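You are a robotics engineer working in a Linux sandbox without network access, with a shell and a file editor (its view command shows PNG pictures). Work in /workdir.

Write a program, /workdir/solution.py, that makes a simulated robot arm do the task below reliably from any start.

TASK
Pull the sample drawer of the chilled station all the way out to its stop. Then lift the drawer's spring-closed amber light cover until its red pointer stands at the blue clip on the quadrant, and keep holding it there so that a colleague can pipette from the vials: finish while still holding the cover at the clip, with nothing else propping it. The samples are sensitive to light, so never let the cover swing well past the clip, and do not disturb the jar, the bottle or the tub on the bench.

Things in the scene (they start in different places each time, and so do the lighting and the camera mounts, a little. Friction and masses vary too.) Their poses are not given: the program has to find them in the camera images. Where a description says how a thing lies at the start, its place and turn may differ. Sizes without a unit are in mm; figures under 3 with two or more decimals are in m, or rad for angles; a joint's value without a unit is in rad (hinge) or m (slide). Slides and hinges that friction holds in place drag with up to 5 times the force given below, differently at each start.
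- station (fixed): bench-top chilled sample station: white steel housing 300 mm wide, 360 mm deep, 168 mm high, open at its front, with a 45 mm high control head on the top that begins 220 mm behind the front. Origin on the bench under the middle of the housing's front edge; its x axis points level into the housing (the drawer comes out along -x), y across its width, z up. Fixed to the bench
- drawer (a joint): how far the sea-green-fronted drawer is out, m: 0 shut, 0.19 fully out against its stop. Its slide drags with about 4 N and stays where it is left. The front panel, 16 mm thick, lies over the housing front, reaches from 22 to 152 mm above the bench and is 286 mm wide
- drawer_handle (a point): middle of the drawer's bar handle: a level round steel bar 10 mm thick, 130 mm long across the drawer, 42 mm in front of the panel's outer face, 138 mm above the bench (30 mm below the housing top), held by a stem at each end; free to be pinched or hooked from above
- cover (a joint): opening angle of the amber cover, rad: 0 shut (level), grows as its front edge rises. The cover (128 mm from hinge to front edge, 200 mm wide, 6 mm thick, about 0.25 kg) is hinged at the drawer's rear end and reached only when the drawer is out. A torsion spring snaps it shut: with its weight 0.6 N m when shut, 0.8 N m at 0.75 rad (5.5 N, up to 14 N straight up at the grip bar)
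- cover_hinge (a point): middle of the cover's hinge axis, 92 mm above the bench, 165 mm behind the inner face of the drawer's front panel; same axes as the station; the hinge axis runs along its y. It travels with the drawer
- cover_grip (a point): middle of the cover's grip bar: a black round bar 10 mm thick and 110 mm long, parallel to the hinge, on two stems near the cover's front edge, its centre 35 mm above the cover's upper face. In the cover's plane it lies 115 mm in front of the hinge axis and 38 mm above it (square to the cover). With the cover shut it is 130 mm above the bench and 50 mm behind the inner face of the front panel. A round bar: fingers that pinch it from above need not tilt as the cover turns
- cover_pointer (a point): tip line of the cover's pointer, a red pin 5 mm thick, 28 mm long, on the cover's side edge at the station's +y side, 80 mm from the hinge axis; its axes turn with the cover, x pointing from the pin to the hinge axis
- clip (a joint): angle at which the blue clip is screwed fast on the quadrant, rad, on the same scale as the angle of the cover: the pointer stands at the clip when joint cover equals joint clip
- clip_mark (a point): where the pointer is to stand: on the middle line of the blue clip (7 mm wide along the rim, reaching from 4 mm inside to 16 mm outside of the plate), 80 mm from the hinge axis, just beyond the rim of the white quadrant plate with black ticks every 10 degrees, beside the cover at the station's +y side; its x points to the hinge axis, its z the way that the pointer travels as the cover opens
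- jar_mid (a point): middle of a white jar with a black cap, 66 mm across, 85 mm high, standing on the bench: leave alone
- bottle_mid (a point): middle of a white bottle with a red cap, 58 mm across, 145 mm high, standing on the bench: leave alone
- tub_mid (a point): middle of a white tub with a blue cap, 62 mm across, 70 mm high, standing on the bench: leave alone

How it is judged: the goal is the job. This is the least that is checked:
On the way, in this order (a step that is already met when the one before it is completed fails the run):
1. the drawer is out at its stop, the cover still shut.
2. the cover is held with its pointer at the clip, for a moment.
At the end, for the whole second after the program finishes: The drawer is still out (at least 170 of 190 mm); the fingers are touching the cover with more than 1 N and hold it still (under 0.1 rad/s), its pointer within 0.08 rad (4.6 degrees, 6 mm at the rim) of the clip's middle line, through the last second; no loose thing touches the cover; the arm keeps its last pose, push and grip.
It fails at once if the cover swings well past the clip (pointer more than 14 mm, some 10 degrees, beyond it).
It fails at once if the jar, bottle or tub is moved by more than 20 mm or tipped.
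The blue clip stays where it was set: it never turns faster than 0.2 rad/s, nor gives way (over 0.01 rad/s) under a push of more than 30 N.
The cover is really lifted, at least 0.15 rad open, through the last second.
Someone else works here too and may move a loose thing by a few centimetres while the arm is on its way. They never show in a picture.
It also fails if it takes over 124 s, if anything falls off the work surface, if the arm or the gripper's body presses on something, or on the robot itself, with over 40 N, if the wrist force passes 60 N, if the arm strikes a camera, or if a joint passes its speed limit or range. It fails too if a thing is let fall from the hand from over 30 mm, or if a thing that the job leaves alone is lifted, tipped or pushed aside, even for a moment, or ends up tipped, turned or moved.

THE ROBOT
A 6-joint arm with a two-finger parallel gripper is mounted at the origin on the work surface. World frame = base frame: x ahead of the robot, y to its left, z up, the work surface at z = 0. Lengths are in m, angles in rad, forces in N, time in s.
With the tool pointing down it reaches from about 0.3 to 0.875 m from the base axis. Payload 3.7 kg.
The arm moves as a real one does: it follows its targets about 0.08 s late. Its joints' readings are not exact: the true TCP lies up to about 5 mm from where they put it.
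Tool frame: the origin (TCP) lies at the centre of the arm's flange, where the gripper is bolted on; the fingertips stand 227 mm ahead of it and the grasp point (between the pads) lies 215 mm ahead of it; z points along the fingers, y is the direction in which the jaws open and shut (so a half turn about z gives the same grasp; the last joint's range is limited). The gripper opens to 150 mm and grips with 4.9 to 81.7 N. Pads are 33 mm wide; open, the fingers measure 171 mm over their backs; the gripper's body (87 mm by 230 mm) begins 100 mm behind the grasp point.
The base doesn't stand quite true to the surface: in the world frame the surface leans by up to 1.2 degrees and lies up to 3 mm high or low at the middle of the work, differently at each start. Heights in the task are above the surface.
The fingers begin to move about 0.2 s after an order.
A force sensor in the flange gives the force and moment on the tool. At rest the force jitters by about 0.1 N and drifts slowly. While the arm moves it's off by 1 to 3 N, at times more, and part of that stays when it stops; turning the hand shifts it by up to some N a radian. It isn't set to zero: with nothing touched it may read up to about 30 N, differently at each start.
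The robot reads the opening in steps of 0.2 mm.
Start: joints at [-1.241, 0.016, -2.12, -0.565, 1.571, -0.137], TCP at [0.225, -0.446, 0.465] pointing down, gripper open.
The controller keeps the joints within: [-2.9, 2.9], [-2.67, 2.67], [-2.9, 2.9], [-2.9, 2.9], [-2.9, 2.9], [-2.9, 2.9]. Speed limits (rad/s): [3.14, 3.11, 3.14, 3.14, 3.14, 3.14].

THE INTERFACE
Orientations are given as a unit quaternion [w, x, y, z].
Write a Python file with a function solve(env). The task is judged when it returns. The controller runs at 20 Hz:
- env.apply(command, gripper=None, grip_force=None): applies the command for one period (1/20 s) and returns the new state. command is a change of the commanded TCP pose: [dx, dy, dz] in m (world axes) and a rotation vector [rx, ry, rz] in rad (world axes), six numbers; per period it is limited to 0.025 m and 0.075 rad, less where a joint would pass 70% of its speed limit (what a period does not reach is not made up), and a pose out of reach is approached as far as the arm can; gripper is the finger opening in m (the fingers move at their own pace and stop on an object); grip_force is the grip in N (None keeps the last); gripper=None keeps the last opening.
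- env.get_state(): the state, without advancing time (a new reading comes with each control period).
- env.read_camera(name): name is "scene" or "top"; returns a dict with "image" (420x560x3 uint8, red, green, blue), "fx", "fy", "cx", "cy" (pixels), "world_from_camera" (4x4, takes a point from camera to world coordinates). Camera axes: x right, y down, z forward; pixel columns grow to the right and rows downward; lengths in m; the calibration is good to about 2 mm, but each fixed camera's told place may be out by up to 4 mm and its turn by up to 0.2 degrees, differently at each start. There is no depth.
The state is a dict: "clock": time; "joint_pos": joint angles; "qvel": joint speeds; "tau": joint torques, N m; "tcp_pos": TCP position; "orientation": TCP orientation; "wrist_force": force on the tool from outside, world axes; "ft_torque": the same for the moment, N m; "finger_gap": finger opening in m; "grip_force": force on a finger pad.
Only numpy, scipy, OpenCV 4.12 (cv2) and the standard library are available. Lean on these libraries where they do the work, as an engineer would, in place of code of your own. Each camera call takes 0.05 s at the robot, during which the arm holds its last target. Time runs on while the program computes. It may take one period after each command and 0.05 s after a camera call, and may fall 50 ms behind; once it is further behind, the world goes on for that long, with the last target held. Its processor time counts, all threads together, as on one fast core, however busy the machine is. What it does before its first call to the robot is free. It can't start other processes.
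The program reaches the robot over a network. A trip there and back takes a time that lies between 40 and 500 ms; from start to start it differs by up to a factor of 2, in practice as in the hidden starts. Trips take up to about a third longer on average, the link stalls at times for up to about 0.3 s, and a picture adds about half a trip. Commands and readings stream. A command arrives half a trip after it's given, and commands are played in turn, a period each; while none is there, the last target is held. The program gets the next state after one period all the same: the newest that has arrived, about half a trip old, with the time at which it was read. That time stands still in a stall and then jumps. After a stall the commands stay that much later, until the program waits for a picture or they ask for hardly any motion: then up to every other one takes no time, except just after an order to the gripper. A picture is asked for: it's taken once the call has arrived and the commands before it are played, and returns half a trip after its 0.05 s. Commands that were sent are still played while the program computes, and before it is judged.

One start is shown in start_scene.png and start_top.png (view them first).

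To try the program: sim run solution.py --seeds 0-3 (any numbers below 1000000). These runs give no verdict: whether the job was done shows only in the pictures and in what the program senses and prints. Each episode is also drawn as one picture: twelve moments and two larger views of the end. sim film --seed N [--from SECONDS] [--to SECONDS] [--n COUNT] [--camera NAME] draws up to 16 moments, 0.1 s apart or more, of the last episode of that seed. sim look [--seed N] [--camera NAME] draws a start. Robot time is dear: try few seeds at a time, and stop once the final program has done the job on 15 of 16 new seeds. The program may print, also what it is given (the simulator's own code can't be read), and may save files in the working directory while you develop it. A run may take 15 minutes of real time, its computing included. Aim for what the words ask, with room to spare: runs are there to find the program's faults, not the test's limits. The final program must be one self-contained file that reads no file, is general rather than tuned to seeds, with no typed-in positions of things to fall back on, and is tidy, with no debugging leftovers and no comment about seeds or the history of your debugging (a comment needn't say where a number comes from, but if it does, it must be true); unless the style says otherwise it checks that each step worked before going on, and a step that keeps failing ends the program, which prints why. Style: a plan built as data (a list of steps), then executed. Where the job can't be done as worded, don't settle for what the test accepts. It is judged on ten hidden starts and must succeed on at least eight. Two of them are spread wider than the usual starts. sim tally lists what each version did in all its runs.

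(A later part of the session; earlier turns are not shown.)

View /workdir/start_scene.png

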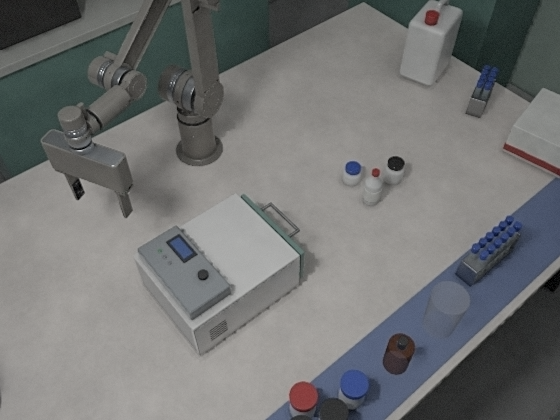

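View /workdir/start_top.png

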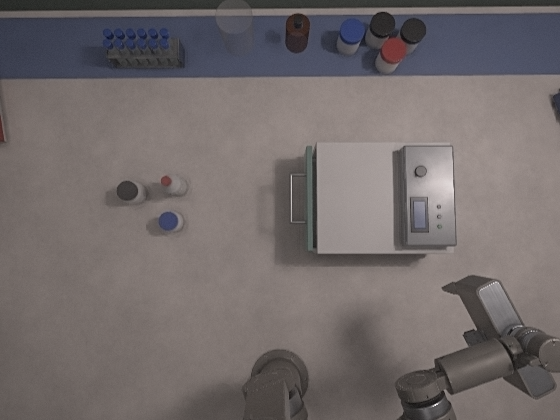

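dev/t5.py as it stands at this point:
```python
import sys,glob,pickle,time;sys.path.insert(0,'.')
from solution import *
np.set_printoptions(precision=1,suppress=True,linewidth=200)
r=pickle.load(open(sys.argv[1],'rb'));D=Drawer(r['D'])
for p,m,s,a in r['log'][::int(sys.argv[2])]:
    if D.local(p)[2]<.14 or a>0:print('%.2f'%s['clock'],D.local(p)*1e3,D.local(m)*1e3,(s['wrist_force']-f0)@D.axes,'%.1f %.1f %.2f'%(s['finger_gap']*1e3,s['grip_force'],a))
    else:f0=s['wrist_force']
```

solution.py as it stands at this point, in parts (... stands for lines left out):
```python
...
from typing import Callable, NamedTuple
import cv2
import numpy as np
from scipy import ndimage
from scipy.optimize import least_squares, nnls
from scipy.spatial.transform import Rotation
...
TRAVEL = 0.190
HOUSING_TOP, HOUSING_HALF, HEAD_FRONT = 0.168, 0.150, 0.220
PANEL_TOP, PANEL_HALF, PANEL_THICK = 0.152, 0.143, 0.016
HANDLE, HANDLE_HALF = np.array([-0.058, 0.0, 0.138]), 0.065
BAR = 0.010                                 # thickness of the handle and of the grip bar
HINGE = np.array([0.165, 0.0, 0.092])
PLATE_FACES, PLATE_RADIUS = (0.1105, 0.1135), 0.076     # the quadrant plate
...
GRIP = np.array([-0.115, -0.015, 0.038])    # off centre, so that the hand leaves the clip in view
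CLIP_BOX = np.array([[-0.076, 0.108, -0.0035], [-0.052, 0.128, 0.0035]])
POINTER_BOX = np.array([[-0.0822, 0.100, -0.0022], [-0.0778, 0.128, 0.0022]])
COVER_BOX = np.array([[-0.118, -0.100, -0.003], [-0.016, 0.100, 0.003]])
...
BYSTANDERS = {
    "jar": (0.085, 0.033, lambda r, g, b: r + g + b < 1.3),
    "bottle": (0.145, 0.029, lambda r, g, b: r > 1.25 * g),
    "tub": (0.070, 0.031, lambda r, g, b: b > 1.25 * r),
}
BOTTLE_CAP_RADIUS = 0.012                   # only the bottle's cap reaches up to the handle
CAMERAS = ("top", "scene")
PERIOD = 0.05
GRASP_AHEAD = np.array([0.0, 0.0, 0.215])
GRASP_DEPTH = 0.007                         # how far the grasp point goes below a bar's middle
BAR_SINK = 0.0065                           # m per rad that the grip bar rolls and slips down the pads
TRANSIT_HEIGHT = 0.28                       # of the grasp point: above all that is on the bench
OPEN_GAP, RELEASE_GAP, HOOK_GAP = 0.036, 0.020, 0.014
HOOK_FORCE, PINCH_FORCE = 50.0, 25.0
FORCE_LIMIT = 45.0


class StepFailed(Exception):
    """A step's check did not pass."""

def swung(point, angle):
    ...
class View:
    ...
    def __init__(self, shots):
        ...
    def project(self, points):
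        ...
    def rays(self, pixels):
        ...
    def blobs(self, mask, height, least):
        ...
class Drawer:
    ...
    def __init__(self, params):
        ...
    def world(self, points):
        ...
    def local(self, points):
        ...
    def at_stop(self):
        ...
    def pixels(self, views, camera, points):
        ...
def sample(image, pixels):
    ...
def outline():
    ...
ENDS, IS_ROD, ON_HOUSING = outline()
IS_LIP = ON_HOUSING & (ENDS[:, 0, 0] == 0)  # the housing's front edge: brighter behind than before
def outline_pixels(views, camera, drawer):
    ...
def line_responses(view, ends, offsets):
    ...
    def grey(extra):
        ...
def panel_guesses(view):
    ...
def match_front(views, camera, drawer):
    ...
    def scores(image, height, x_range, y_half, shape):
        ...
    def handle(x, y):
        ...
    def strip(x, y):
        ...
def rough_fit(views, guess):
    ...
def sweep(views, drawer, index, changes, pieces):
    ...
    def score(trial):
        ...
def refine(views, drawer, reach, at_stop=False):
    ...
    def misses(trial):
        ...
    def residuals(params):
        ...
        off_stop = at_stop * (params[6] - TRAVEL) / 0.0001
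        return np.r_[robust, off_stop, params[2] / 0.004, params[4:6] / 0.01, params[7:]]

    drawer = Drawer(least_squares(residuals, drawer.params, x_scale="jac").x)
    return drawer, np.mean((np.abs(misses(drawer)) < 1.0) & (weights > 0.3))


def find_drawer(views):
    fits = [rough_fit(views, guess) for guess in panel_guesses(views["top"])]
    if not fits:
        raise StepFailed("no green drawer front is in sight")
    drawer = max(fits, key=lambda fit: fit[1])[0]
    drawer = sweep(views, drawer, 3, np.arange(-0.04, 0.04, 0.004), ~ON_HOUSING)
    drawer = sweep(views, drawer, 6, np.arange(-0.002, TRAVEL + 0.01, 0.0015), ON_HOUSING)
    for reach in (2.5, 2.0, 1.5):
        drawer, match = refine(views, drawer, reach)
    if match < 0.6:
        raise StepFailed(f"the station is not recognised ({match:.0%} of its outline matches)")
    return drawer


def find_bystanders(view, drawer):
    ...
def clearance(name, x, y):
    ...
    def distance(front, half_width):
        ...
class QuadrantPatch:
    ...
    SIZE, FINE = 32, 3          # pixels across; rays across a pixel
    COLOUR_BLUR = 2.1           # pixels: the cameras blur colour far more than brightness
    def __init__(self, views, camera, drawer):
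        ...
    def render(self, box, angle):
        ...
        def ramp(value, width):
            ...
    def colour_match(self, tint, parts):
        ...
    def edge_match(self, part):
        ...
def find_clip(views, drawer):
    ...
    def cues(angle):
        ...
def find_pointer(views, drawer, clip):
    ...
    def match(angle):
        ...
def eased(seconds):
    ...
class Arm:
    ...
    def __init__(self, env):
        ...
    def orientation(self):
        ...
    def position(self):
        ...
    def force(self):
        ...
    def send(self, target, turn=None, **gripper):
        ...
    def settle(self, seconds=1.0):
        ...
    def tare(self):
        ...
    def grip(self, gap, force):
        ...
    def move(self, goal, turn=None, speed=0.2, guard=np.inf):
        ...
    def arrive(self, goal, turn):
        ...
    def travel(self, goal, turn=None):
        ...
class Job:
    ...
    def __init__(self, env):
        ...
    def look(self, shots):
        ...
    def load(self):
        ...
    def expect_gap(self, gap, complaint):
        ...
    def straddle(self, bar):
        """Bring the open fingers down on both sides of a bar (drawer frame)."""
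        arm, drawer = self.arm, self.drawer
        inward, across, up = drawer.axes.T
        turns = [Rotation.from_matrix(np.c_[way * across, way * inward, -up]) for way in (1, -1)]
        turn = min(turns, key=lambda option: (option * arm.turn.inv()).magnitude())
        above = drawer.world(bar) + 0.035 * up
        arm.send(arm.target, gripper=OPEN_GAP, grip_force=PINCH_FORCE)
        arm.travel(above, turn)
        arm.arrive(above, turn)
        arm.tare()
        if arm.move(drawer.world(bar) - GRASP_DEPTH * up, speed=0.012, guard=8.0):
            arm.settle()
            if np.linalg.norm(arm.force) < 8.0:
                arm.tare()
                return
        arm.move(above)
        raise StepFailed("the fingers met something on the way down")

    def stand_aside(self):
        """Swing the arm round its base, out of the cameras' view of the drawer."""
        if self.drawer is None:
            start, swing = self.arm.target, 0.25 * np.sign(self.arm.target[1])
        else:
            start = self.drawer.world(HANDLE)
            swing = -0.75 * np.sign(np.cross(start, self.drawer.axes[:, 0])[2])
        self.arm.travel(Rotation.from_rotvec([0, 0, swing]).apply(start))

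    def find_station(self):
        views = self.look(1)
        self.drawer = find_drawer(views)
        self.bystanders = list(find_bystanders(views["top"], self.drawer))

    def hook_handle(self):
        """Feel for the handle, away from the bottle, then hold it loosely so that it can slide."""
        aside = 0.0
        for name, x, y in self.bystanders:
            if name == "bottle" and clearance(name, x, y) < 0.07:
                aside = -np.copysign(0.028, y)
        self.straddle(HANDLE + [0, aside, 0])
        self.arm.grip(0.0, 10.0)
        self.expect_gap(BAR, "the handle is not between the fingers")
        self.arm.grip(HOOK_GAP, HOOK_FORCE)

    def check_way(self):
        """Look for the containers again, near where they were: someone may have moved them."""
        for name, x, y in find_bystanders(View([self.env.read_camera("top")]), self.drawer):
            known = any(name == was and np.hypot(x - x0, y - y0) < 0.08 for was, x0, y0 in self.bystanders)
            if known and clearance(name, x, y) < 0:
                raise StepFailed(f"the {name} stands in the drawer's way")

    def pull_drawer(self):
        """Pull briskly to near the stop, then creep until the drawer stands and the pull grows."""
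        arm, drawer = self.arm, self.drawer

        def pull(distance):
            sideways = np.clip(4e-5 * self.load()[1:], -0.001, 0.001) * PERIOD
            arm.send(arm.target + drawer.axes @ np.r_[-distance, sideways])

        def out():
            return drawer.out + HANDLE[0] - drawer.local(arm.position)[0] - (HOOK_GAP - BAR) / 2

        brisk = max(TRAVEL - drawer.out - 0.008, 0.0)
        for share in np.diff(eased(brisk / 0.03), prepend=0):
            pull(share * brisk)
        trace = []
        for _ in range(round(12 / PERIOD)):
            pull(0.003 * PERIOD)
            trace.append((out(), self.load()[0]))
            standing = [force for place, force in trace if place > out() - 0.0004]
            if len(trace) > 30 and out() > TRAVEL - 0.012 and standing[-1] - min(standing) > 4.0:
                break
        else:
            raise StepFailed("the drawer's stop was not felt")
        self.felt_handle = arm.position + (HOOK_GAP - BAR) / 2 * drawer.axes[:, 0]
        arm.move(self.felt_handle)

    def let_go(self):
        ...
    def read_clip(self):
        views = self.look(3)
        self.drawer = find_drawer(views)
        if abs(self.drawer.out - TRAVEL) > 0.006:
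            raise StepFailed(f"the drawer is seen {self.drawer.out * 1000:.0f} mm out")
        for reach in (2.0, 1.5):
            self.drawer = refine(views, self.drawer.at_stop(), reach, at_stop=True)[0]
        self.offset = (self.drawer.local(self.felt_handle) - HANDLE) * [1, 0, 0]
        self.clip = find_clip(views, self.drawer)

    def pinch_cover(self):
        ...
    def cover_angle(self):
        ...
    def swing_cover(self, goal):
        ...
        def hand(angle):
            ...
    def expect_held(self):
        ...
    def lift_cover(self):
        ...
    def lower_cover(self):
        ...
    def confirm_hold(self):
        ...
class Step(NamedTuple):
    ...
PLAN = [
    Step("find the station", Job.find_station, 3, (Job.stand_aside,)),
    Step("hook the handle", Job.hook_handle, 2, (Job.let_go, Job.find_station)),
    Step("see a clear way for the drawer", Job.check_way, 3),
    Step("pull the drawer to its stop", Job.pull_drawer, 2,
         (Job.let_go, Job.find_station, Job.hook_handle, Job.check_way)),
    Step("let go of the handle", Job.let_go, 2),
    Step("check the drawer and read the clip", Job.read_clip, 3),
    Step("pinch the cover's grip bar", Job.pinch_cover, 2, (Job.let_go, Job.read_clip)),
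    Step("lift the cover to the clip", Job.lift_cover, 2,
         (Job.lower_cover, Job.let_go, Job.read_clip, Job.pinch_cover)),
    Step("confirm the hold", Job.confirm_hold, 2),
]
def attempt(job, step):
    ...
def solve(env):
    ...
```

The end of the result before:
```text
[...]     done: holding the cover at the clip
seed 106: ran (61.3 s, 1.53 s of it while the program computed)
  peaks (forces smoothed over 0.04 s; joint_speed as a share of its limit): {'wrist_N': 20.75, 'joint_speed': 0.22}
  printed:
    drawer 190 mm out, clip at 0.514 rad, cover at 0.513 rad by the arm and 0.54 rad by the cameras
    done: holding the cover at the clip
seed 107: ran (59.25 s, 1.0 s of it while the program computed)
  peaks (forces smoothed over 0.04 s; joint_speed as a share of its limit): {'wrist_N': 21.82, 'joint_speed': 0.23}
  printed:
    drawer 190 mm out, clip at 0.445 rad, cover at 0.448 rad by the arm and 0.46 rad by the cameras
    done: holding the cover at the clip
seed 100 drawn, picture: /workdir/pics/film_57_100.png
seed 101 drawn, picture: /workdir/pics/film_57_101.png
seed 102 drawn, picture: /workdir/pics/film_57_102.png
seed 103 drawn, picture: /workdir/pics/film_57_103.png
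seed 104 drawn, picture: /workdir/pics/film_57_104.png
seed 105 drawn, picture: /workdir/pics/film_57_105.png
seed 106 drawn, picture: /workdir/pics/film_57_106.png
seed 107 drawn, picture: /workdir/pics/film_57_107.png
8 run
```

```bash
cd /workdir; sim run solution.py --seeds 108-115 | grep -v printed; python3 - <<'E'
import cv2,numpy as np,glob
T=[];W=[]
for s in range(100,116):
    im=cv2.imread(glob.glob(f'pics/film_*_{s}.png')[-1]);top=im[675:,:600];f=cv2.GaussianBlur(top.astype(np.float32),(0,0),1)
    am=cv2.blur(((f[...,2]>1.2*f[...,1])).astype(np.float32),(21,21));am[:100]=0;am[:,:150]=0;am[:,450:]=0
    y,x=np.unravel_index(am.argmax(),am.shape)
    b=f[...,0]-f[...,2];b=b-cv2.medianBlur((b+100).clip(0,255).astype(np.uint8),17);m=np.full(b.shape,-999.);m[max(y-50,0):y+20,x-30:x+30]=0
    y,x=np.unravel_index((b+m).argmax(),b.shape)
    c=cv2.resize((top[y-18:y+22,x-22:x+22]*1.5).clip(0,255).astype(np.uint8),None,fx=9,fy=9,interpolation=cv2.INTER_CUBIC);w=top[60:360,80:520].copy()
    for z in(c,w):cv2.putText(z,str(s),(5,22),0,.7,(0,255,255),2)
    T.append(c);W.append(w)
for n,A in(('v',T),('v2',W)):cv2.imwrite(f'dev/{n}.png',np.vstack([np.hstack(A[i:i+4]) for i in range(0,16,4)]))
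E
sim tally
```

View /workdir/dev/v.png

View /workdir/dev/v2.png

```text
seed 108: ran (60.27 s, 1.07 s of it while the program computed)
  peaks (forces smoothed over 0.04 s; joint_speed as a share of its limit): {'wrist_N': 17.17, 'joint_speed': 0.22}
    drawer 192 mm out, clip at 0.469 rad, cover at 0.465 rad by the arm and 0.50 rad by the cameras
    done: holding the cover at the clip
seed 109: ran (64.53 s, 1.22 s of it while the program computed)
  peaks (forces smoothed over 0.04 s; joint_speed as a share of its limit): {'wrist_N': 19.81, 'joint_speed': 0.22}
    drawer 190 mm out, clip at 0.515 rad, cover at 0.512 rad by the arm and 0.55 rad by the cameras
    done: holding the cover at the clip
seed 110: ran (66.68 s, 1.15 s of it while the program computed)
  peaks (forces smoothed over 0.04 s; joint_speed as a share of its limit): {'wrist_N': 20.42, 'joint_speed': 0.21}
    drawer 192 mm out, clip at 0.724 rad, cover at 0.721 rad by the arm and 0.72 rad by the cameras
    done: holding the cover at the clip
seed 111: ran (62.62 s, 1.07 s of it while the program computed)
  peaks (forces smoothed over 0.04 s; joint_speed as a share of its limit): {'wrist_N': 17.81, 'joint_speed': 0.23}
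    drawer 190 mm out, clip at 0.448 rad, cover at 0.444 rad by the arm and 0.45 rad by the cameras
    done: holding the cover at the clip
seed 112: ran (66.88 s, 1.47 s of it while the program computed)
  peaks (forces smoothed over 0.04 s; joint_speed as a share of its limit): {'wrist_N': 24.82, 'joint_speed': 0.21}
    drawer 189 mm out, clip at 0.624 rad, cover at 0.621 rad by the arm and 0.65 rad by the cameras
    done: holding the cover at the clip
seed 113: ran (48.93 s, 1.17 s of it while the program computed)
  peaks (forces smoothed over 0.04 s; joint_speed as a share of its limit): {'wrist_N': 29.1, 'joint_speed': 0.27}
    check the drawer and read the clip, try 1 of 3: the drawer is seen 134 mm out
    check the drawer and read the clip, try 2 of 3: the drawer is seen 134 mm out
    check the drawer and read the clip, try 3 of 3: the drawer is seen 134 mm out
    stopped: could not check the drawer and read the clip
seed 114: ran (66.03 s, 1.1 s of it while the program computed)
  peaks (forces smoothed over 0.04 s; joint_speed as a share of its limit): {'wrist_N': 27.58, 'joint_speed': 0.21}
    drawer 189 mm out, clip at 0.663 rad, cover at 0.660 rad by the arm and 0.69 rad by the cameras
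    done: holding the cover at the clip
seed 115: ran (63.36 s, 1.01 s of it while the program computed)
  peaks (forces smoothed over 0.04 s; joint_speed as a share of its limit): {'wrist_N': 39.74, 'joint_speed': 0.25}
    drawer 191 mm out, clip at 0.481 rad, cover at 0.479 rad by the arm and 0.50 rad by the cameras
    done: holding the cover at the clip
seed 108 drawn, picture: /workdir/pics/film_65_108.png
seed 109 drawn, picture: /workdir/pics/film_65_109.png
seed 110 drawn, picture: /workdir/pics/film_65_110.png
seed 111 drawn, picture: /workdir/pics/film_65_111.png
seed 112 drawn, picture: /workdir/pics/film_65_112.png
seed 113 drawn, picture: /workdir/pics/film_65_113.png
seed 114 drawn, picture: /workdir/pics/film_65_114.png
seed 115 drawn, picture: /workdir/pics/film_65_115.png
8 run
version 1, dev/probe.py: 4 runs, on seeds 0-3; peak wrist force 0 N, highest fall 0 mm, largest shift of a thing to be left alone 0 mm
version 2, dev/exp1.py: 2 runs, on seeds 0-1; peak wrist force 48 N, highest fall 0 mm, largest shift of a thing to be left alone 0 mm
version 3, dev/exp2.py: 2 runs, on seeds 2-3; peak wrist force 22 N, highest fall 0 mm, largest shift of a thing to be left alone 0 mm
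version 4, dev/exp2.py: 4 runs, on seeds 4-7; peak wrist force 27 N, highest fall 0 mm, largest shift of a thing to be left alone 0 mm
version 5, dev/exp2.py: 4 runs, on seeds 8-11; peak wrist force 26 N, highest fall 0 mm, largest shift of a thing to be left alone 0 mm
version 6, dev/exp3.py: 30 runs, on seeds 20-49; peak wrist force 0 N, highest fall 0 mm, largest shift of a thing to be left alone 0 mm
version 7, dev/exp2.py: 3 runs, on seeds 9,35,44; peak wrist force 25 N, highest fall 0 mm, largest shift of a thing to be left alone 0 mm
version 8, solution.py as it stands: 16 runs, on seeds 100-115; peak wrist force 40 N, highest fall 0 mm, largest shift of a thing to be left alone 0 mm
```

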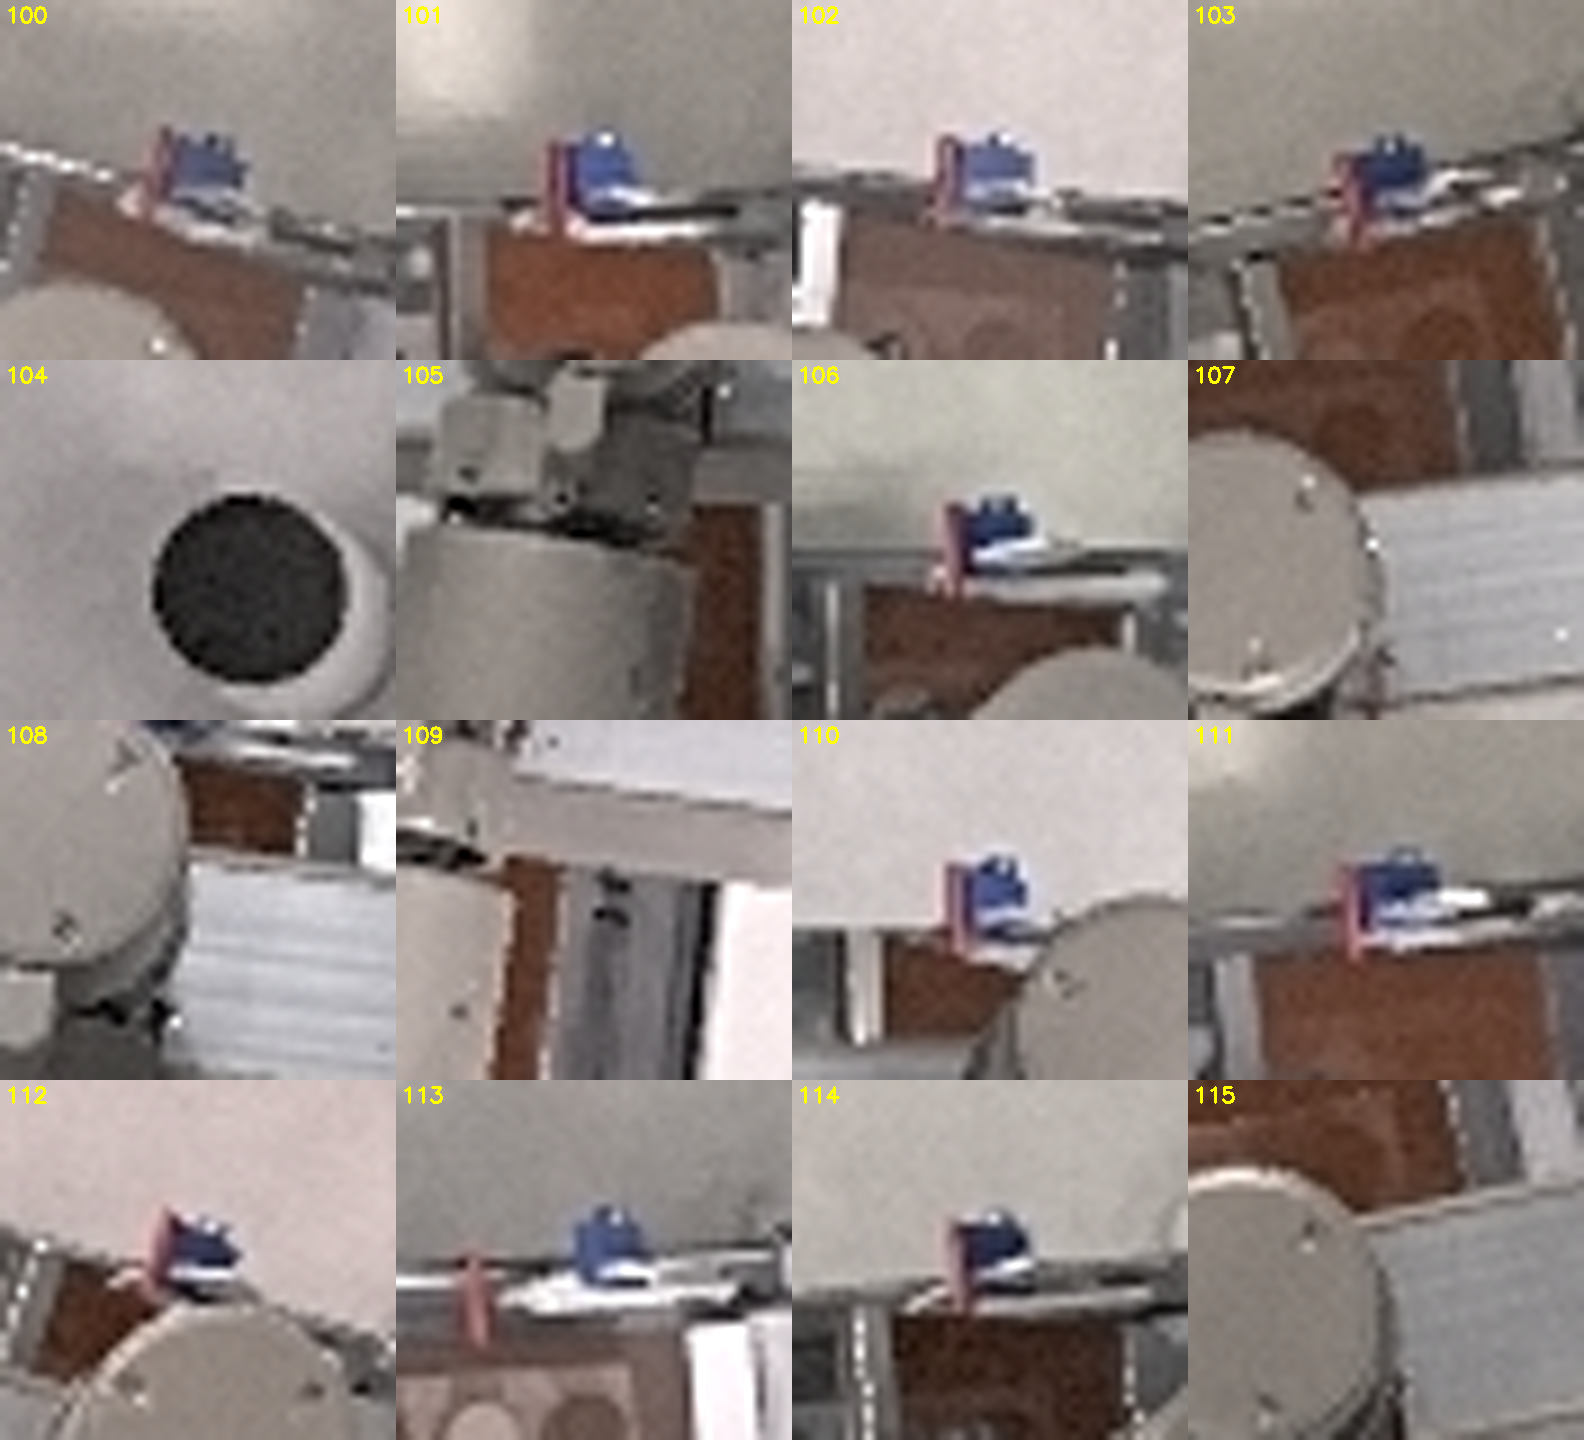

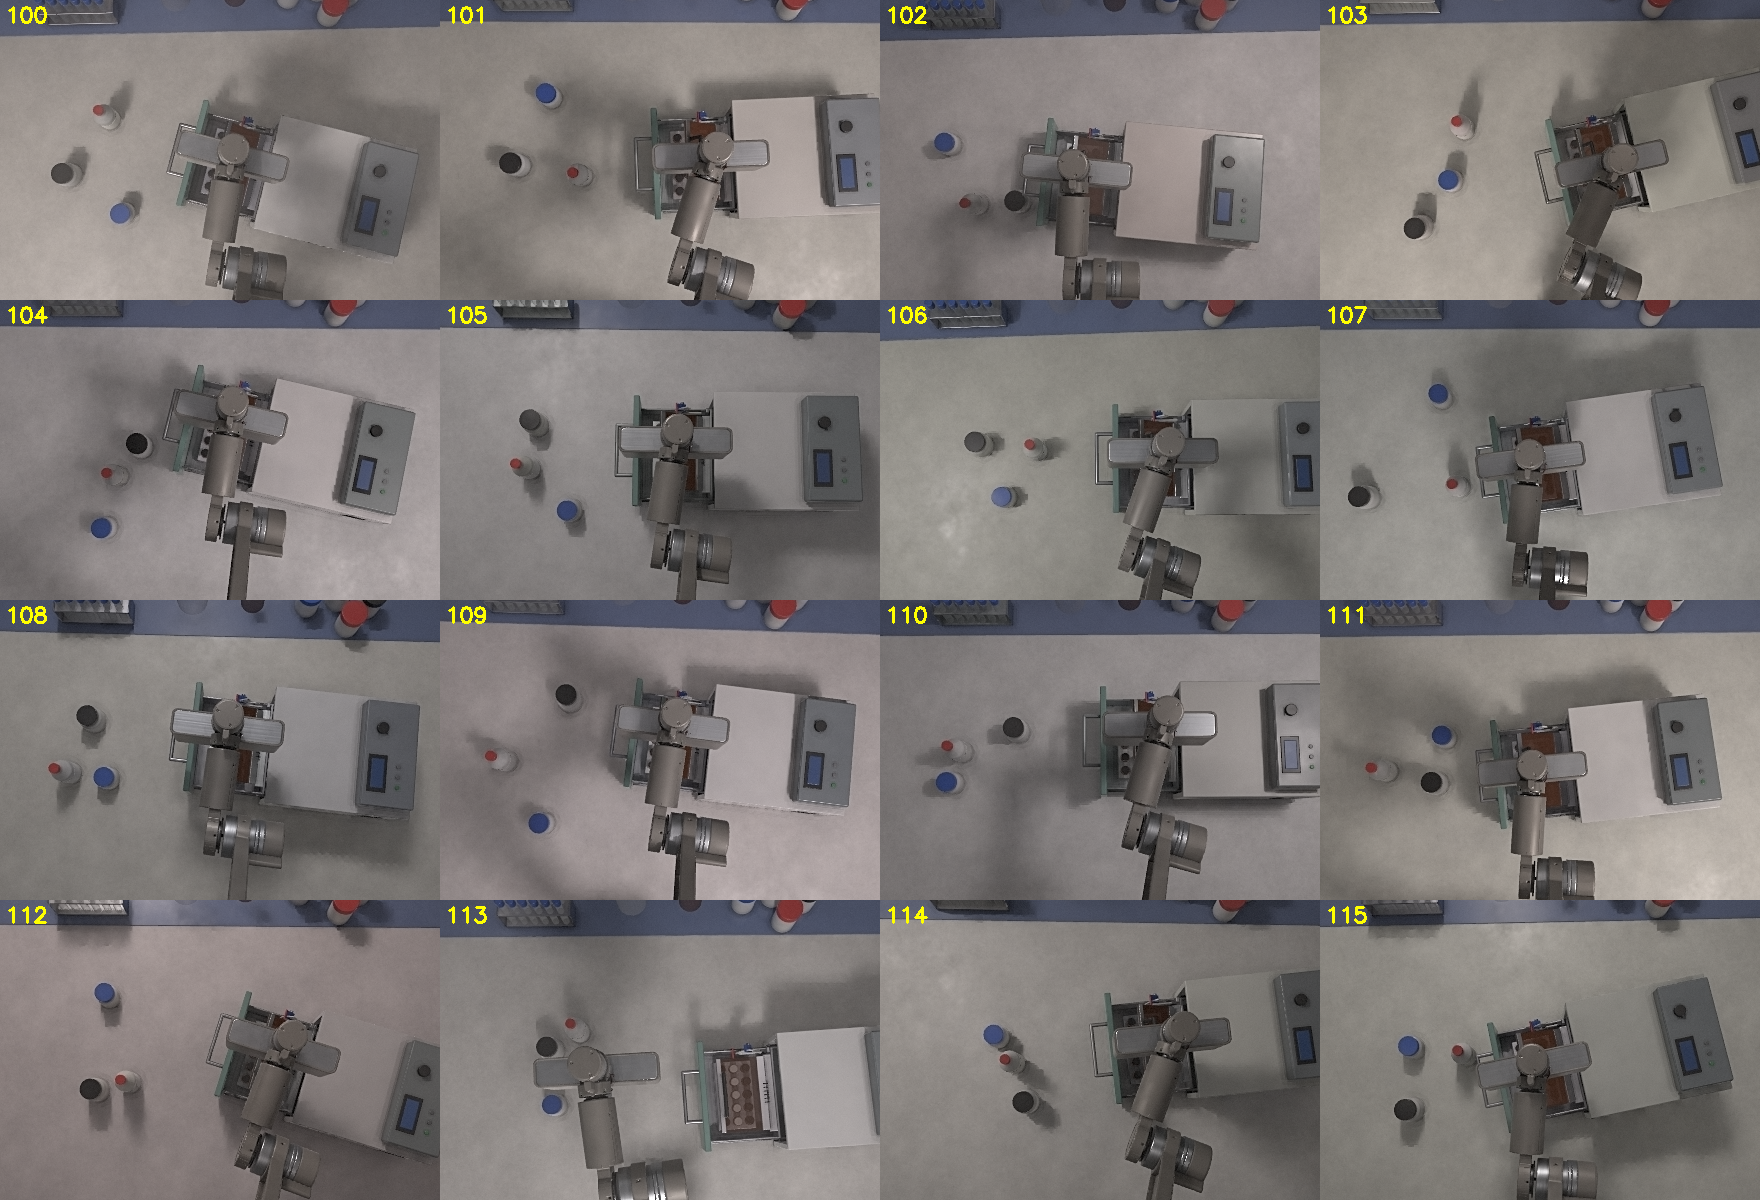

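```bash
cd /workdir; cp solution.py dev/v8.py; python3 - <<'E'
s=open('solution.py').read()
def rep(a,b):
    global s
    assert s.count(a)>=1,a
    s=s.replace(a,b)
rep('''def find_drawer(views):
''','''def find_drawer(views, earlier=None):
    """Fit the drawer; the housing is fixed, so it is only sought where an earlier fit had it."""
''')
rep('''    drawer = sweep(views, drawer, 6, np.arange(-0.002, TRAVEL + 0.01, 0.0015), ON_HOUSING)
''','''    outs = np.arange(-0.002, TRAVEL + 0.01, 0.0015)
    if earlier is not None:
        expected = np.clip(drawer.local(earlier.world([earlier.out, 0, 0]))[0], 0, TRAVEL)
        outs = outs[np.abs(outs - expected) < 0.012]
    drawer = sweep(views, drawer, 6, outs, ON_HOUSING)
''')
rep("self.drawer = find_drawer(views)","self.drawer = find_drawer(views, self.drawer)")
rep("< 0.08 for was, x0, y0 in self.bystanders)","< 0.08\n                        for was, x0, y0 in self.bystanders)")
open('solution.py','w').write(s)
E
OMP_NUM_THREADS=1 python3 - <<'E'
import sys,glob,pickle,cv2,numpy as np;sys.path[:0]=['.','dev']
import solution as N,v8 as O
for f in sorted(glob.glob('dev/r_*')):
    r=pickle.load(open(f,'rb'));V=[{c:N.View(L[c]) for c in N.CAMERAS} for L in r['looks'][:2]]
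    print(np.abs(N.find_drawer(V[1],N.find_drawer(V[0])).params-O.find_drawer(V[1]).params).max(),end=' ')
E
echo; sim run solution.py --seeds 113; cat solution.py dev/rec.py > dev/exp2.py; sim run dev/exp2.py --seeds 115; python3 dev/t5.py $(ls -t dev/r_*|head -1) 8 | awk '$1>12 && $1<32'
python3 - <<'E'
import cv2,numpy as np,glob,os
T=[]
for s,(X,Y) in {104:(244,385),105:(682,405),107:(1533,420),108:(242,697),109:(682,694),115:(1536,1024),113:(748,1047)}.items():
    top=cv2.imread(sorted(glob.glob(f'pics/film_*_{s}.png'),key=os.path.getmtime)[-1 if s==113 else 0])[675:,:600];x=X%440+80;y=Y%300+60
    c=cv2.resize((top[y-18:y+22,x-22:x+22]*1.5).clip(0,255).astype(np.uint8),None,fx=9,fy=9,interpolation=cv2.INTER_CUBIC);cv2.putText(c,str(s),(5,22),0,.7,(0,255,255),2);T.append(c)
T.append(c*0);cv2.imwrite('dev/v.png',np.vstack([np.hstack(T[:4]),np.hstack(T[4:])]))
E
sim tally|tail -3
```

View /workdir/dev/v.png

```text
0.0 0.0 0.0 0.0 0.0 0.0 0.0 0.0 0.0 0.0 0.0 0.0 
seed 113: ran (67.52 s, 1.07 s of it while the program computed)
  peaks (forces smoothed over 0.04 s; joint_speed as a share of its limit): {'wrist_N': 29.1, 'joint_speed': 0.27}
  printed:
    drawer 191 mm out, clip at 0.755 rad, cover at 0.750 rad by the arm and 0.76 rad by the cameras
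    done: holding the cover at the clip
seed 113 drawn, picture: /workdir/pics/film_66_113.png
1 run
seed 115: ran (65.44 s, 1.01 s of it while the program computed)
  peaks (forces smoothed over 0.04 s; joint_speed as a share of its limit): {'wrist_N': 39.74, 'joint_speed': 0.25}
  printed:
     aim 0.401 angle 0.392 [  0.9   8.1 -10.6]
     aim 0.490 angle 0.479 [  0.6   7.9 -10.6]
    drawer 191 mm out, clip at 0.481 rad, cover at 0.479 rad by the arm and 0.50 rad by the cameras
    done: holding the cover at the clip
    r_377131
seed 115 drawn, picture: /workdir/pics/film_67_115.png
1 run
12.18 [132.5 -27.9 128.9] [132.5 -27.7 129.1] [-0.5 -0.3  0. ] 35.9 0.0 0.00
12.53 [132.5 -27.9 128.9] [132.5 -27.7 129.1] [-0.3 -0.5 -0.1] 30.1 0.0 0.00
12.99 [132.5 -27.9 128.9] [128.3 -27.3 128.4] [-20.1  -6.   12.7] 12.2 9.4 0.00
13.38 [132.5 -27.9 128.9] [128.3 -27.3 128.4] [-20.2  -6.   12.9] 12.2 9.4 0.00
13.81 [132.5 -27.9 128.9] [128.3 -27.3 128.4] [-25.2 -13.8  24.7] 8.8 48.3 0.00
14.18 [132.5 -27.9 128.9] [129.  -27.3 128.5] [-10.1   6.5  -3.6] 14.0 4.8 0.00
14.59 [132.5 -27.9 128.9] [129.1 -27.3 128.5] [-10.    6.8  -3.7] 14.2 4.8 0.00
15.89 [132.  -27.8 128.9] [129.1 -27.3 128.5] [-10.1   6.6  -3.7] 14.2 4.8 0.00
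16.27 [128.2 -27.7 128.8] [129.1 -27.3 128.5] [-10.    6.8  -3.7] 14.2 4.8 0.00
16.69 [120.7 -27.6 128.8] [129.  -27.4 128.5] [-5.1  2.9 -1.9] 14.0 2.3 0.00
17.10 [109.9 -27.5 128.9] [125.4 -27.8 128.6] [ 5.1  0.8 -4.1] 14.0 2.7 0.00
17.45 [ 96.2 -27.4 128.8] [120.3 -27.9 128.9] [12.6  4.1 -9.1] 14.2 6.2 0.00
17.88 [ 80.2 -27.3 128.7] [107.4 -27.9 128.9] [12.6  2.9 -7.6] 14.2 6.3 0.00
18.27 [ 62.5 -27.2 128.7] [ 93.3 -27.9 128.8] [11.7 -0.8 -5.3] 14.2 6.2 0.00
18.62 [ 44.  -27.2 128.8] [ 77.5 -27.9 128.8] [12.4 -2.5 -2. ] 14.2 6.2 0.00
19.07 [ 25.3 -27.2 128.9] [ 58.4 -27.9 128.8] [12.3 -4.1  1.3] 14.2 6.2 0.00
19.50 [  7.4 -27.2 129. ] [ 39.8 -27.9 128.8] [11.8 -5.3  2.4] 14.2 6.1 0.00
19.88 [ -9.1 -27.2 129.1] [ 22.2 -28.  128.8] [12.3 -6.9  2.3] 14.2 6.1 0.00
20.29 [-23.4 -27.3 129.2] [  7.2 -28.  128.8] [12.9 -1.4 -2.2] 14.2 6.2 0.00
20.68 [-35.  -27.2 129.2] [-11.3 -28.2 129. ] [ 12.    4.9 -11.9] 14.2 6.2 0.00
21.10 [-43.4 -27.1 129. ] [-25.2 -28.2 129.1] [ 12.7   4.3 -10.9] 14.2 6.2 0.00
21.49 [-48.2 -27.  128.9] [-35.4 -28.2 129. ] [12.4 -0.2 -5.8] 14.2 6.1 0.00
21.83 [-49.5 -27.  128.8] [-42.  -28.1 129. ] [11.6 -3.7 -2.7] 14.2 6.1 0.00
22.29 [-50.7 -27.1 128.8] [-45.5 -28.1 128.9] [11.9 -5.  -0. ] 14.2 5.9 0.00
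22.61 [-51.9 -27.2 128.8] [-46.4 -28.1 128.9] [12.3 -4.6  0.2] 14.2 6.0 0.00
23.09 [-53.1 -27.2 128.9] [-47.9 -28.1 128.9] [12.3 -3.9 -0.8] 14.2 6.0 0.00
23.48 [-54.3 -27.3 128.8] [-49.  -28.1 128.9] [12.5 -3.3 -2. ] 14.2 6.0 0.00
23.90 [-55.5 -27.3 128.8] [-50.3 -28.1 129. ] [12.3 -2.8 -2.1] 14.2 6.0 0.00
24.29 [-56.7 -27.4 128.8] [-51.4 -28.1 129. ] [12.2 -2.2 -2.2] 14.2 6.0 0.00
24.66 [-57.9 -27.4 128.8] [-52.5 -28.1 129. ] [12.4 -2.6 -2. ] 14.2 6.0 0.00
25.04 [-59.1 -27.4 128.8] [-53.6 -28.1 129. ] [12.3 -2.5 -1.3] 14.2 6.0 0.00
25.48 [-60.3 -27.5 128.7] [-54.8 -28.1 128.9] [12.  -2.2 -1.9] 14.2 6.0 0.00
25.88 [-61.5 -27.5 128.7] [-56.  -28.1 129. ] [12.2 -2.1 -1.9] 14.2 6.0 0.00
26.30 [-62.7 -27.5 128.7] [-57.3 -28.1 129. ] [12.3 -1.9 -2. ] 14.2 6.0 0.00
26.66 [-63.9 -27.5 128.7] [-58.5 -28.1 128.9] [11.9 -2.2 -1.9] 14.2 6.0 0.00
27.09 [-65.1 -27.6 128.7] [-59.7 -28.1 128.9] [11.6 -3.3 -1.5] 14.2 6.0 0.00
27.45 [-66.3 -27.6 128.6] [-60.8 -28.1 128.9] [12.  -2.3 -1.1] 14.2 6.0 0.00
27.90 [-67.5 -27.6 128.6] [-62.1 -28.1 128.9] [12.2 -2.6 -1.1] 14.2 6.0 0.00
28.30 [-68.7 -27.7 128.6] [-63.3 -28.1 128.9] [12.4 -3.  -1.5] 14.2 6.0 0.00
28.70 [-69.9 -27.7 128.6] [-64.5 -28.1 129. ] [14.2 -2.6 -1.9] 14.2 7.1 0.00
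29.07 [-69.9 -27.8 128.6] [-64.6 -28.1 128.9] [17.5 -3.1 -0.8] 14.2 8.9 0.00
29.49 [-62.6 -28.1 128.9] [-64.6 -28.1 128.9] [22. -4. -0.] 14.3 11.1 0.00
29.88 [-62.6 -28.1 128.9] [-64.4 -28.1 128.9] [ 1.6 -1.5 -0.7] 14.0 0.9 0.00
30.27 [-62.6 -28.1 128.9] [-62.9 -27.7 129.4] [ 0.1 -0.2 -0.9] 19.1 0.0 0.00
30.69 [-62.6 -28.1 128.9] [-62.6 -28.  129.1] [-0.4  0.1 -0.6] 20.0 0.0 0.00
31.08 [-62.6 -28.2 133.9] [-62.6 -28.  129.2] [-0.5  0.1 -0.7] 20.0 0.0 0.00
version 8, solution.py: 16 runs, on seeds 100-115; peak wrist force 40 N, highest fall 0 mm, largest shift of a thing to be left alone 0 mm
version 9, solution.py as it stands: 1 runs, on seeds 113; peak wrist force 29 N, highest fall 0 mm, largest shift of a thing to be left alone 0 mm
version 10, dev/exp2.py: 1 runs, on seeds 115; peak wrist force 40 N, highest fall 0 mm, largest shift of a thing to be left alone 0 mm
```

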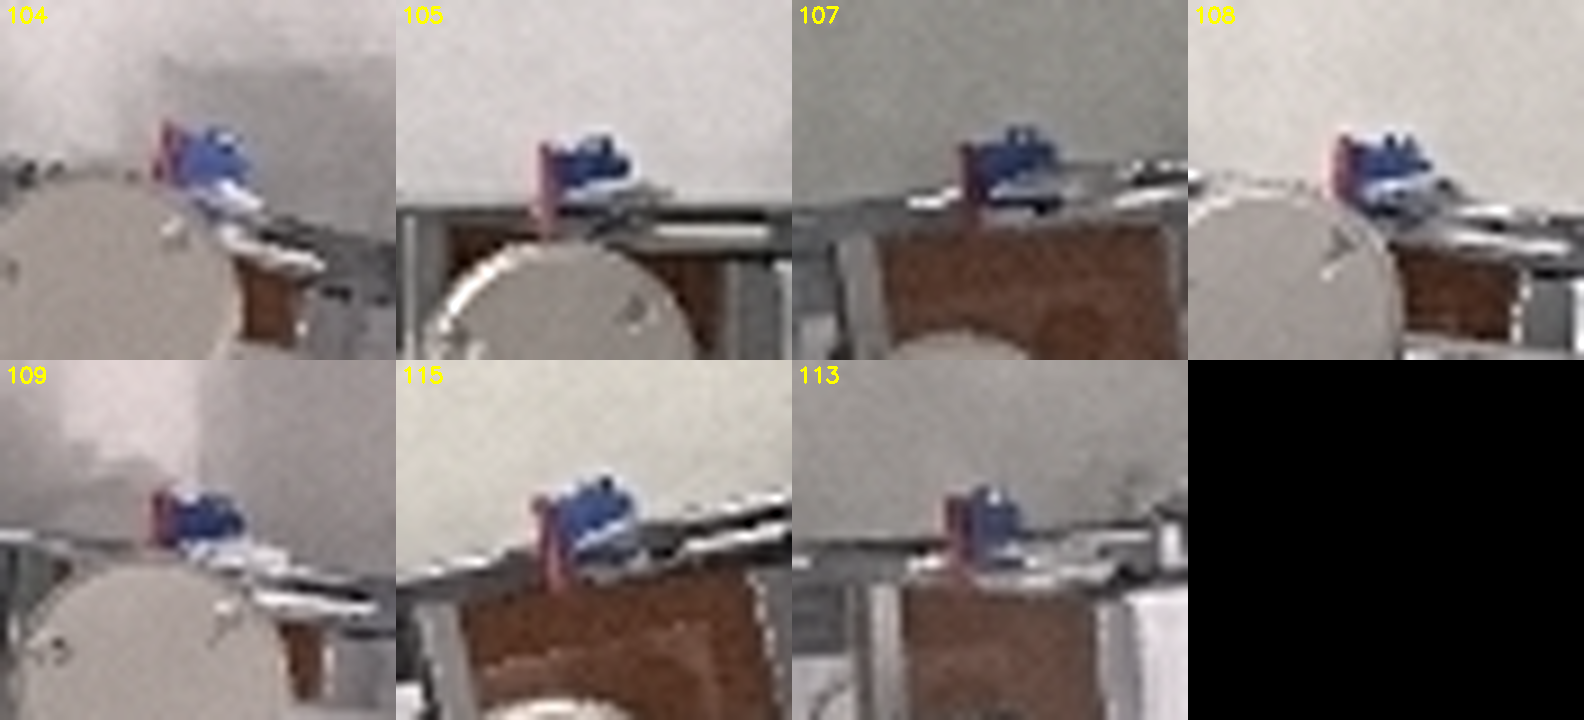

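```bash
cd /workdir; python3 - <<'E'
s=open('solution.py').read()
def rep(a,b):
    global s
    assert s.count(a)==1,a
    s=s.replace(a,b)
rep('''        self.arm.grip(0.0, 10.0)
        self.expect_gap(BAR, "the handle is not between the fingers")
        self.arm.grip(HOOK_GAP, HOOK_FORCE)
''','''        self.arm.grip(0.0, FEEL_FORCE)
        self.centre_on_bar()
        self.expect_gap(BAR, "the handle is not between the fingers")
        self.arm.grip(HOOK_GAP, FEEL_FORCE)
        self.arm.send(self.arm.target, grip_force=HOOK_FORCE)   # once open, or it would squeeze
''')
rep('''    def stand_aside''','''    def centre_on_bar(self):
        """Shift the lightly shut hand towards the finger that the bar presses on."""
        arm, inward = self.arm, self.drawer.axes[:, 0]
        slack = np.clip(arm.state["finger_gap"] - BAR, 0, 0.012) / 2
        shift = (arm.position - arm.target) @ inward + np.copysign(slack, self.load()[0])
        arm.move(arm.target + shift * inward)
        arm.settle()

    def stand_aside''')
rep("HOOK_FORCE, PINCH_FORCE = 50.0, 25.0","FEEL_FORCE, HOOK_FORCE, PINCH_FORCE = 8.0, 50.0, 25.0")
rep('''        arm, drawer = self.arm, self.drawer

        def pull''','''        arm, drawer = self.arm, self.drawer
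        start = arm.position

        def pull''')
rep("drawer.out + HANDLE[0] - drawer.local(arm.position)[0] - ","drawer.out + (start - arm.position) @ drawer.axes[:, 0] - ")
open('solution.py','w').write(s)
E
sim run solution.py --seeds 115
```

```text
seed 115: ran (62.91 s, 0.92 s of it while the program computed)
  peaks (forces smoothed over 0.04 s; joint_speed as a share of its limit): {'wrist_N': 22.26, 'joint_speed': 0.25}
  printed:
    drawer 191 mm out, clip at 0.483 rad, cover at 0.480 rad by the arm and 0.50 rad by the cameras
    done: holding the cover at the clip
seed 115 drawn, picture: /workdir/pics/film_68_115.png
1 run
```

```bash
cd /workdir; sim run solution.py --seeds 200-207 | grep -v -e printed -e drawn
```

```text
seed 200: ran (65.43 s, 1.0 s of it while the program computed)
  peaks (forces smoothed over 0.04 s; joint_speed as a share of its limit): {'wrist_N': 23.75, 'joint_speed': 0.22}
    drawer 190 mm out, clip at 0.599 rad, cover at 0.595 rad by the arm and 0.59 rad by the cameras
    done: holding the cover at the clip
seed 201: ran (62.88 s, 0.91 s of it while the program computed)
  peaks (forces smoothed over 0.04 s; joint_speed as a share of its limit): {'wrist_N': 21.54, 'joint_speed': 0.24}
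    drawer 192 mm out, clip at 0.593 rad, cover at 0.593 rad by the arm and 0.58 rad by the cameras
    done: holding the cover at the clip
seed 202: ran (61.0 s, 1.17 s of it while the program computed)
  peaks (forces smoothed over 0.04 s; joint_speed as a share of its limit): {'wrist_N': 26.78, 'joint_speed': 0.24}
    drawer 190 mm out, clip at 0.586 rad, cover at 0.587 rad by the arm and 0.61 rad by the cameras
    done: holding the cover at the clip
seed 203: ran (66.52 s, 1.02 s of it while the program computed)
  peaks (forces smoothed over 0.04 s; joint_speed as a share of its limit): {'wrist_N': 18.83, 'joint_speed': 0.21}
    drawer 191 mm out, clip at 0.698 rad, cover at 0.694 rad by the arm and 0.69 rad by the cameras
    done: holding the cover at the clip
seed 204: ran (64.4 s, 1.02 s of it while the program computed)
  peaks (forces smoothed over 0.04 s; joint_speed as a share of its limit): {'wrist_N': 22.61, 'joint_speed': 0.22}
    drawer 192 mm out, clip at 0.510 rad, cover at 0.506 rad by the arm and 0.51 rad by the cameras
    done: holding the cover at the clip
seed 205: ran (60.73 s, 0.77 s of it while the program computed)
  peaks (forces smoothed over 0.04 s; joint_speed as a share of its limit): {'wrist_N': 15.26, 'joint_speed': 0.21}
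    drawer 190 mm out, clip at 0.499 rad, cover at 0.495 rad by the arm and 0.53 rad by the cameras
    done: holding the cover at the clip
seed 206: ran (63.12 s, 0.96 s of it while the program computed)
  peaks (forces smoothed over 0.04 s; joint_speed as a share of its limit): {'wrist_N': 21.77, 'joint_speed': 0.22}
    drawer 191 mm out, clip at 0.460 rad, cover at 0.462 rad by the arm and 0.46 rad by the cameras
    done: holding the cover at the clip
seed 207: ran (63.78 s, 1.13 s of it while the program computed)
  peaks (forces smoothed over 0.04 s; joint_speed as a share of its limit): {'wrist_N': 15.84, 'joint_speed': 0.23}
    drawer 190 mm out, clip at 0.585 rad, cover at 0.581 rad by the arm and 0.58 rad by the cameras
    done: holding the cover at the clip
8 run
```

```bash
cd /workdir; sim run solution.py --seeds 208-215 | grep -v -e printed -e drawn; python3 - <<'E'
import cv2,numpy as np,glob
T=[]
for s in range(200,216):
    top=cv2.imread(glob.glob(f'pics/film_*_{s}.png')[-1])[675:,:600];f=cv2.GaussianBlur(top.astype(np.float32),(0,0),1);f/=np.median(f,axis=(0,1))
    g=(f[...,1]>1.08*f[...,2])&(f[...,1]>f[...,0]);g[:100]=0;g[330:]=0;g[:,:150]=0;g[:,400:]=0;Y,X=np.median(np.argwhere(g),0).astype(int)
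    b=f[...,0]-f[...,1];m=np.full(b.shape,-999.);m[Y-68:Y-25,X+18:X+72]=0
    y,x=np.unravel_index((b+m).argmax(),b.shape)
    c=cv2.resize((top[y-18:y+22,x-22:x+22]*1.5).clip(0,255).astype(np.uint8),None,fx=8,fy=8,interpolation=cv2.INTER_CUBIC);cv2.putText(c,str(s),(5,22),0,.7,(0,255,255),2);T.append(c)
cv2.imwrite('dev/v.png',np.vstack([np.hstack(T[i:i+4]) for i in range(0,16,4)]))
E
sim tally|tail -1; grep -n -i -e seed -e 'open(' -e pickle solution.py
```

View /workdir/dev/v.png

```text
seed 208: ran (66.06 s, 1.07 s of it while the program computed)
  peaks (forces smoothed over 0.04 s; joint_speed as a share of its limit): {'wrist_N': 15.93, 'joint_speed': 0.22}
    drawer 191 mm out, clip at 0.683 rad, cover at 0.673 rad by the arm and 0.67 rad by the cameras
    done: holding the cover at the clip
seed 209: ran (70.51 s, 0.95 s of it while the program computed)
  peaks (forces smoothed over 0.04 s; joint_speed as a share of its limit): {'wrist_N': 25.97, 'joint_speed': 0.21}
    drawer 191 mm out, clip at 0.680 rad, cover at 0.678 rad by the arm and 0.68 rad by the cameras
    done: holding the cover at the clip
seed 210: ran (65.49 s, 1.0 s of it while the program computed)
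  peaks (forces smoothed over 0.04 s; joint_speed as a share of its limit): {'wrist_N': 23.33, 'joint_speed': 0.24}
    drawer 189 mm out, clip at 0.628 rad, cover at 0.624 rad by the arm and 0.63 rad by the cameras
    done: holding the cover at the clip
seed 211: ran (63.97 s, 1.18 s of it while the program computed)
  peaks (forces smoothed over 0.04 s; joint_speed as a share of its limit): {'wrist_N': 24.23, 'joint_speed': 0.23}
    drawer 190 mm out, clip at 0.760 rad, cover at 0.758 rad by the arm and 0.76 rad by the cameras
    done: holding the cover at the clip
seed 212: ran (61.18 s, 0.94 s of it while the program computed)
  peaks (forces smoothed over 0.04 s; joint_speed as a share of its limit): {'wrist_N': 27.64, 'joint_speed': 0.23}
    drawer 191 mm out, clip at 0.488 rad, cover at 0.488 rad by the arm and 0.52 rad by the cameras
    done: holding the cover at the clip
seed 213: ran (64.86 s, 0.98 s of it while the program computed)
  peaks (forces smoothed over 0.04 s; joint_speed as a share of its limit): {'wrist_N': 23.49, 'joint_speed': 0.25}
    drawer 191 mm out, clip at 0.721 rad, cover at 0.712 rad by the arm and 0.72 rad by the cameras
    done: holding the cover at the clip
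seed 214: ran (65.34 s, 1.15 s of it while the program computed)
  peaks (forces smoothed over 0.04 s; joint_speed as a share of its limit): {'wrist_N': 18.86, 'joint_speed': 0.27}
    drawer 190 mm out, clip at 0.704 rad, cover at 0.699 rad by the arm and 0.71 rad by the cameras
    done: holding the cover at the clip
seed 215: ran (62.56 s, 1.07 s of it while the program computed)
  peaks (forces smoothed over 0.04 s; joint_speed as a share of its limit): {'wrist_N': 21.71, 'joint_speed': 0.23}
    drawer 190 mm out, clip at 0.463 rad, cover at 0.465 rad by the arm and 0.50 rad by the cameras
    done: holding the cover at the clip
8 run
version 11, solution.py as it stands: 17 runs, on seeds 115,200-215; peak wrist force 28 N, highest fall 0 mm, largest shift of a thing to be left alone 0 mm
```

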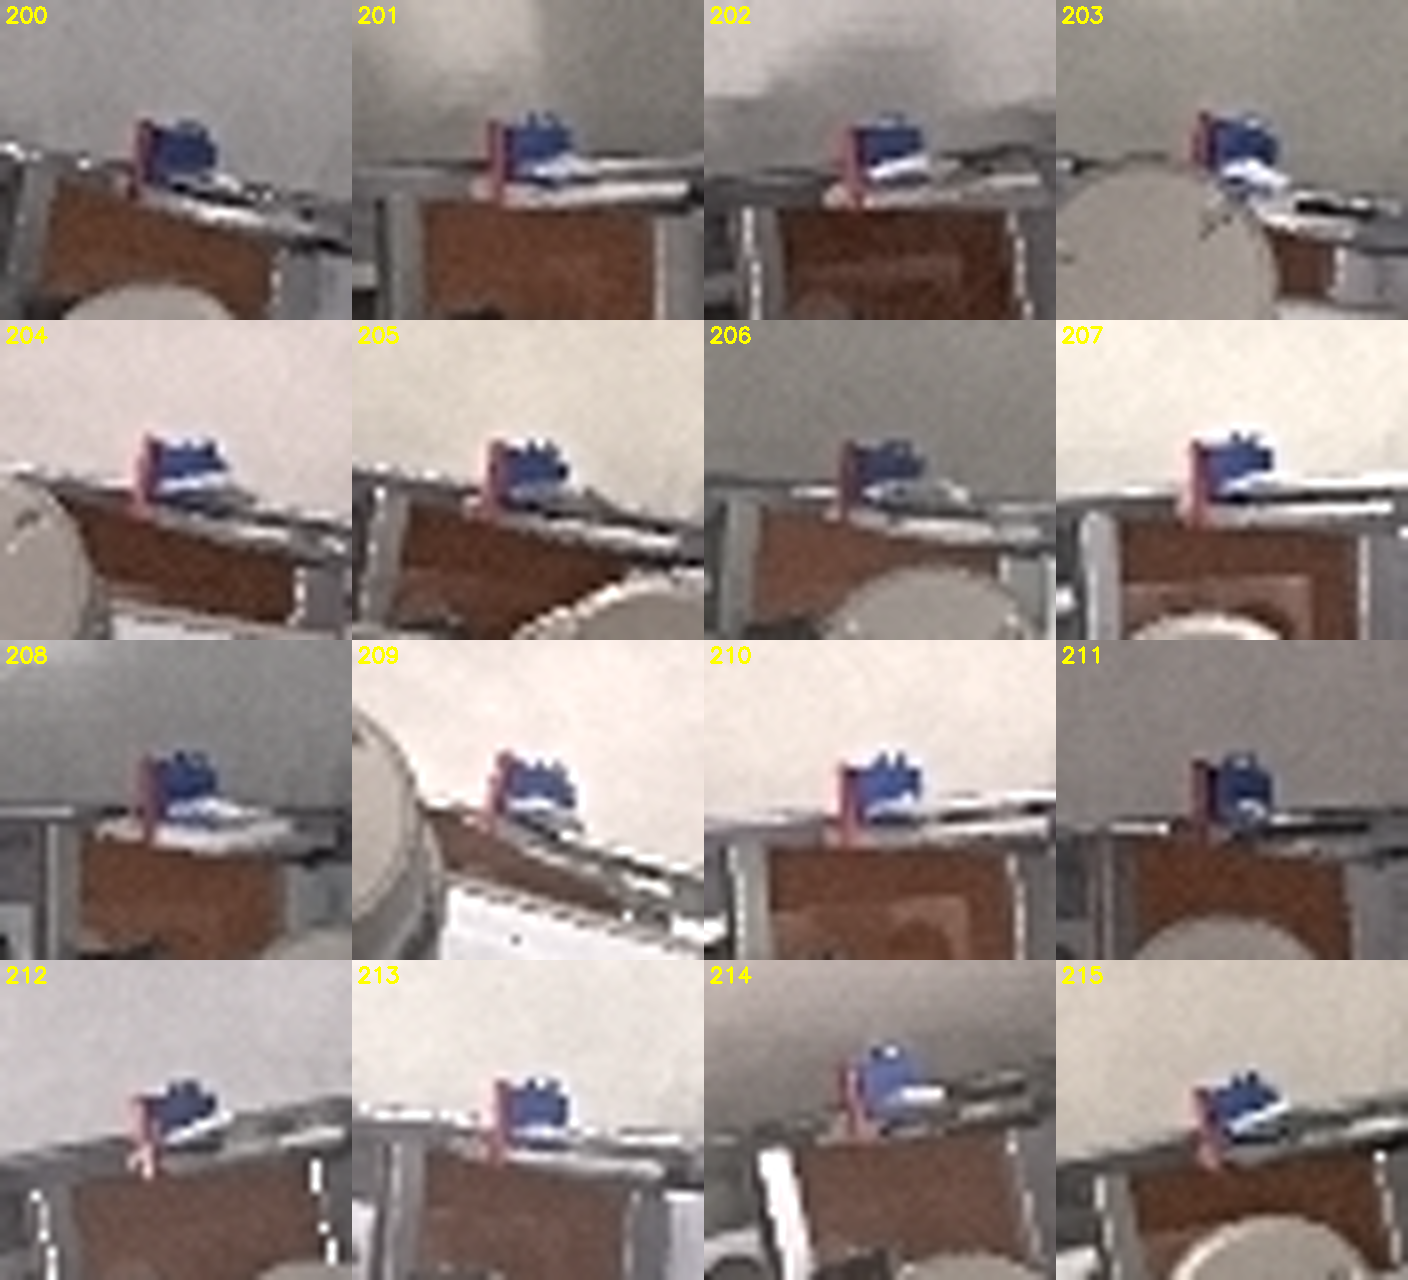

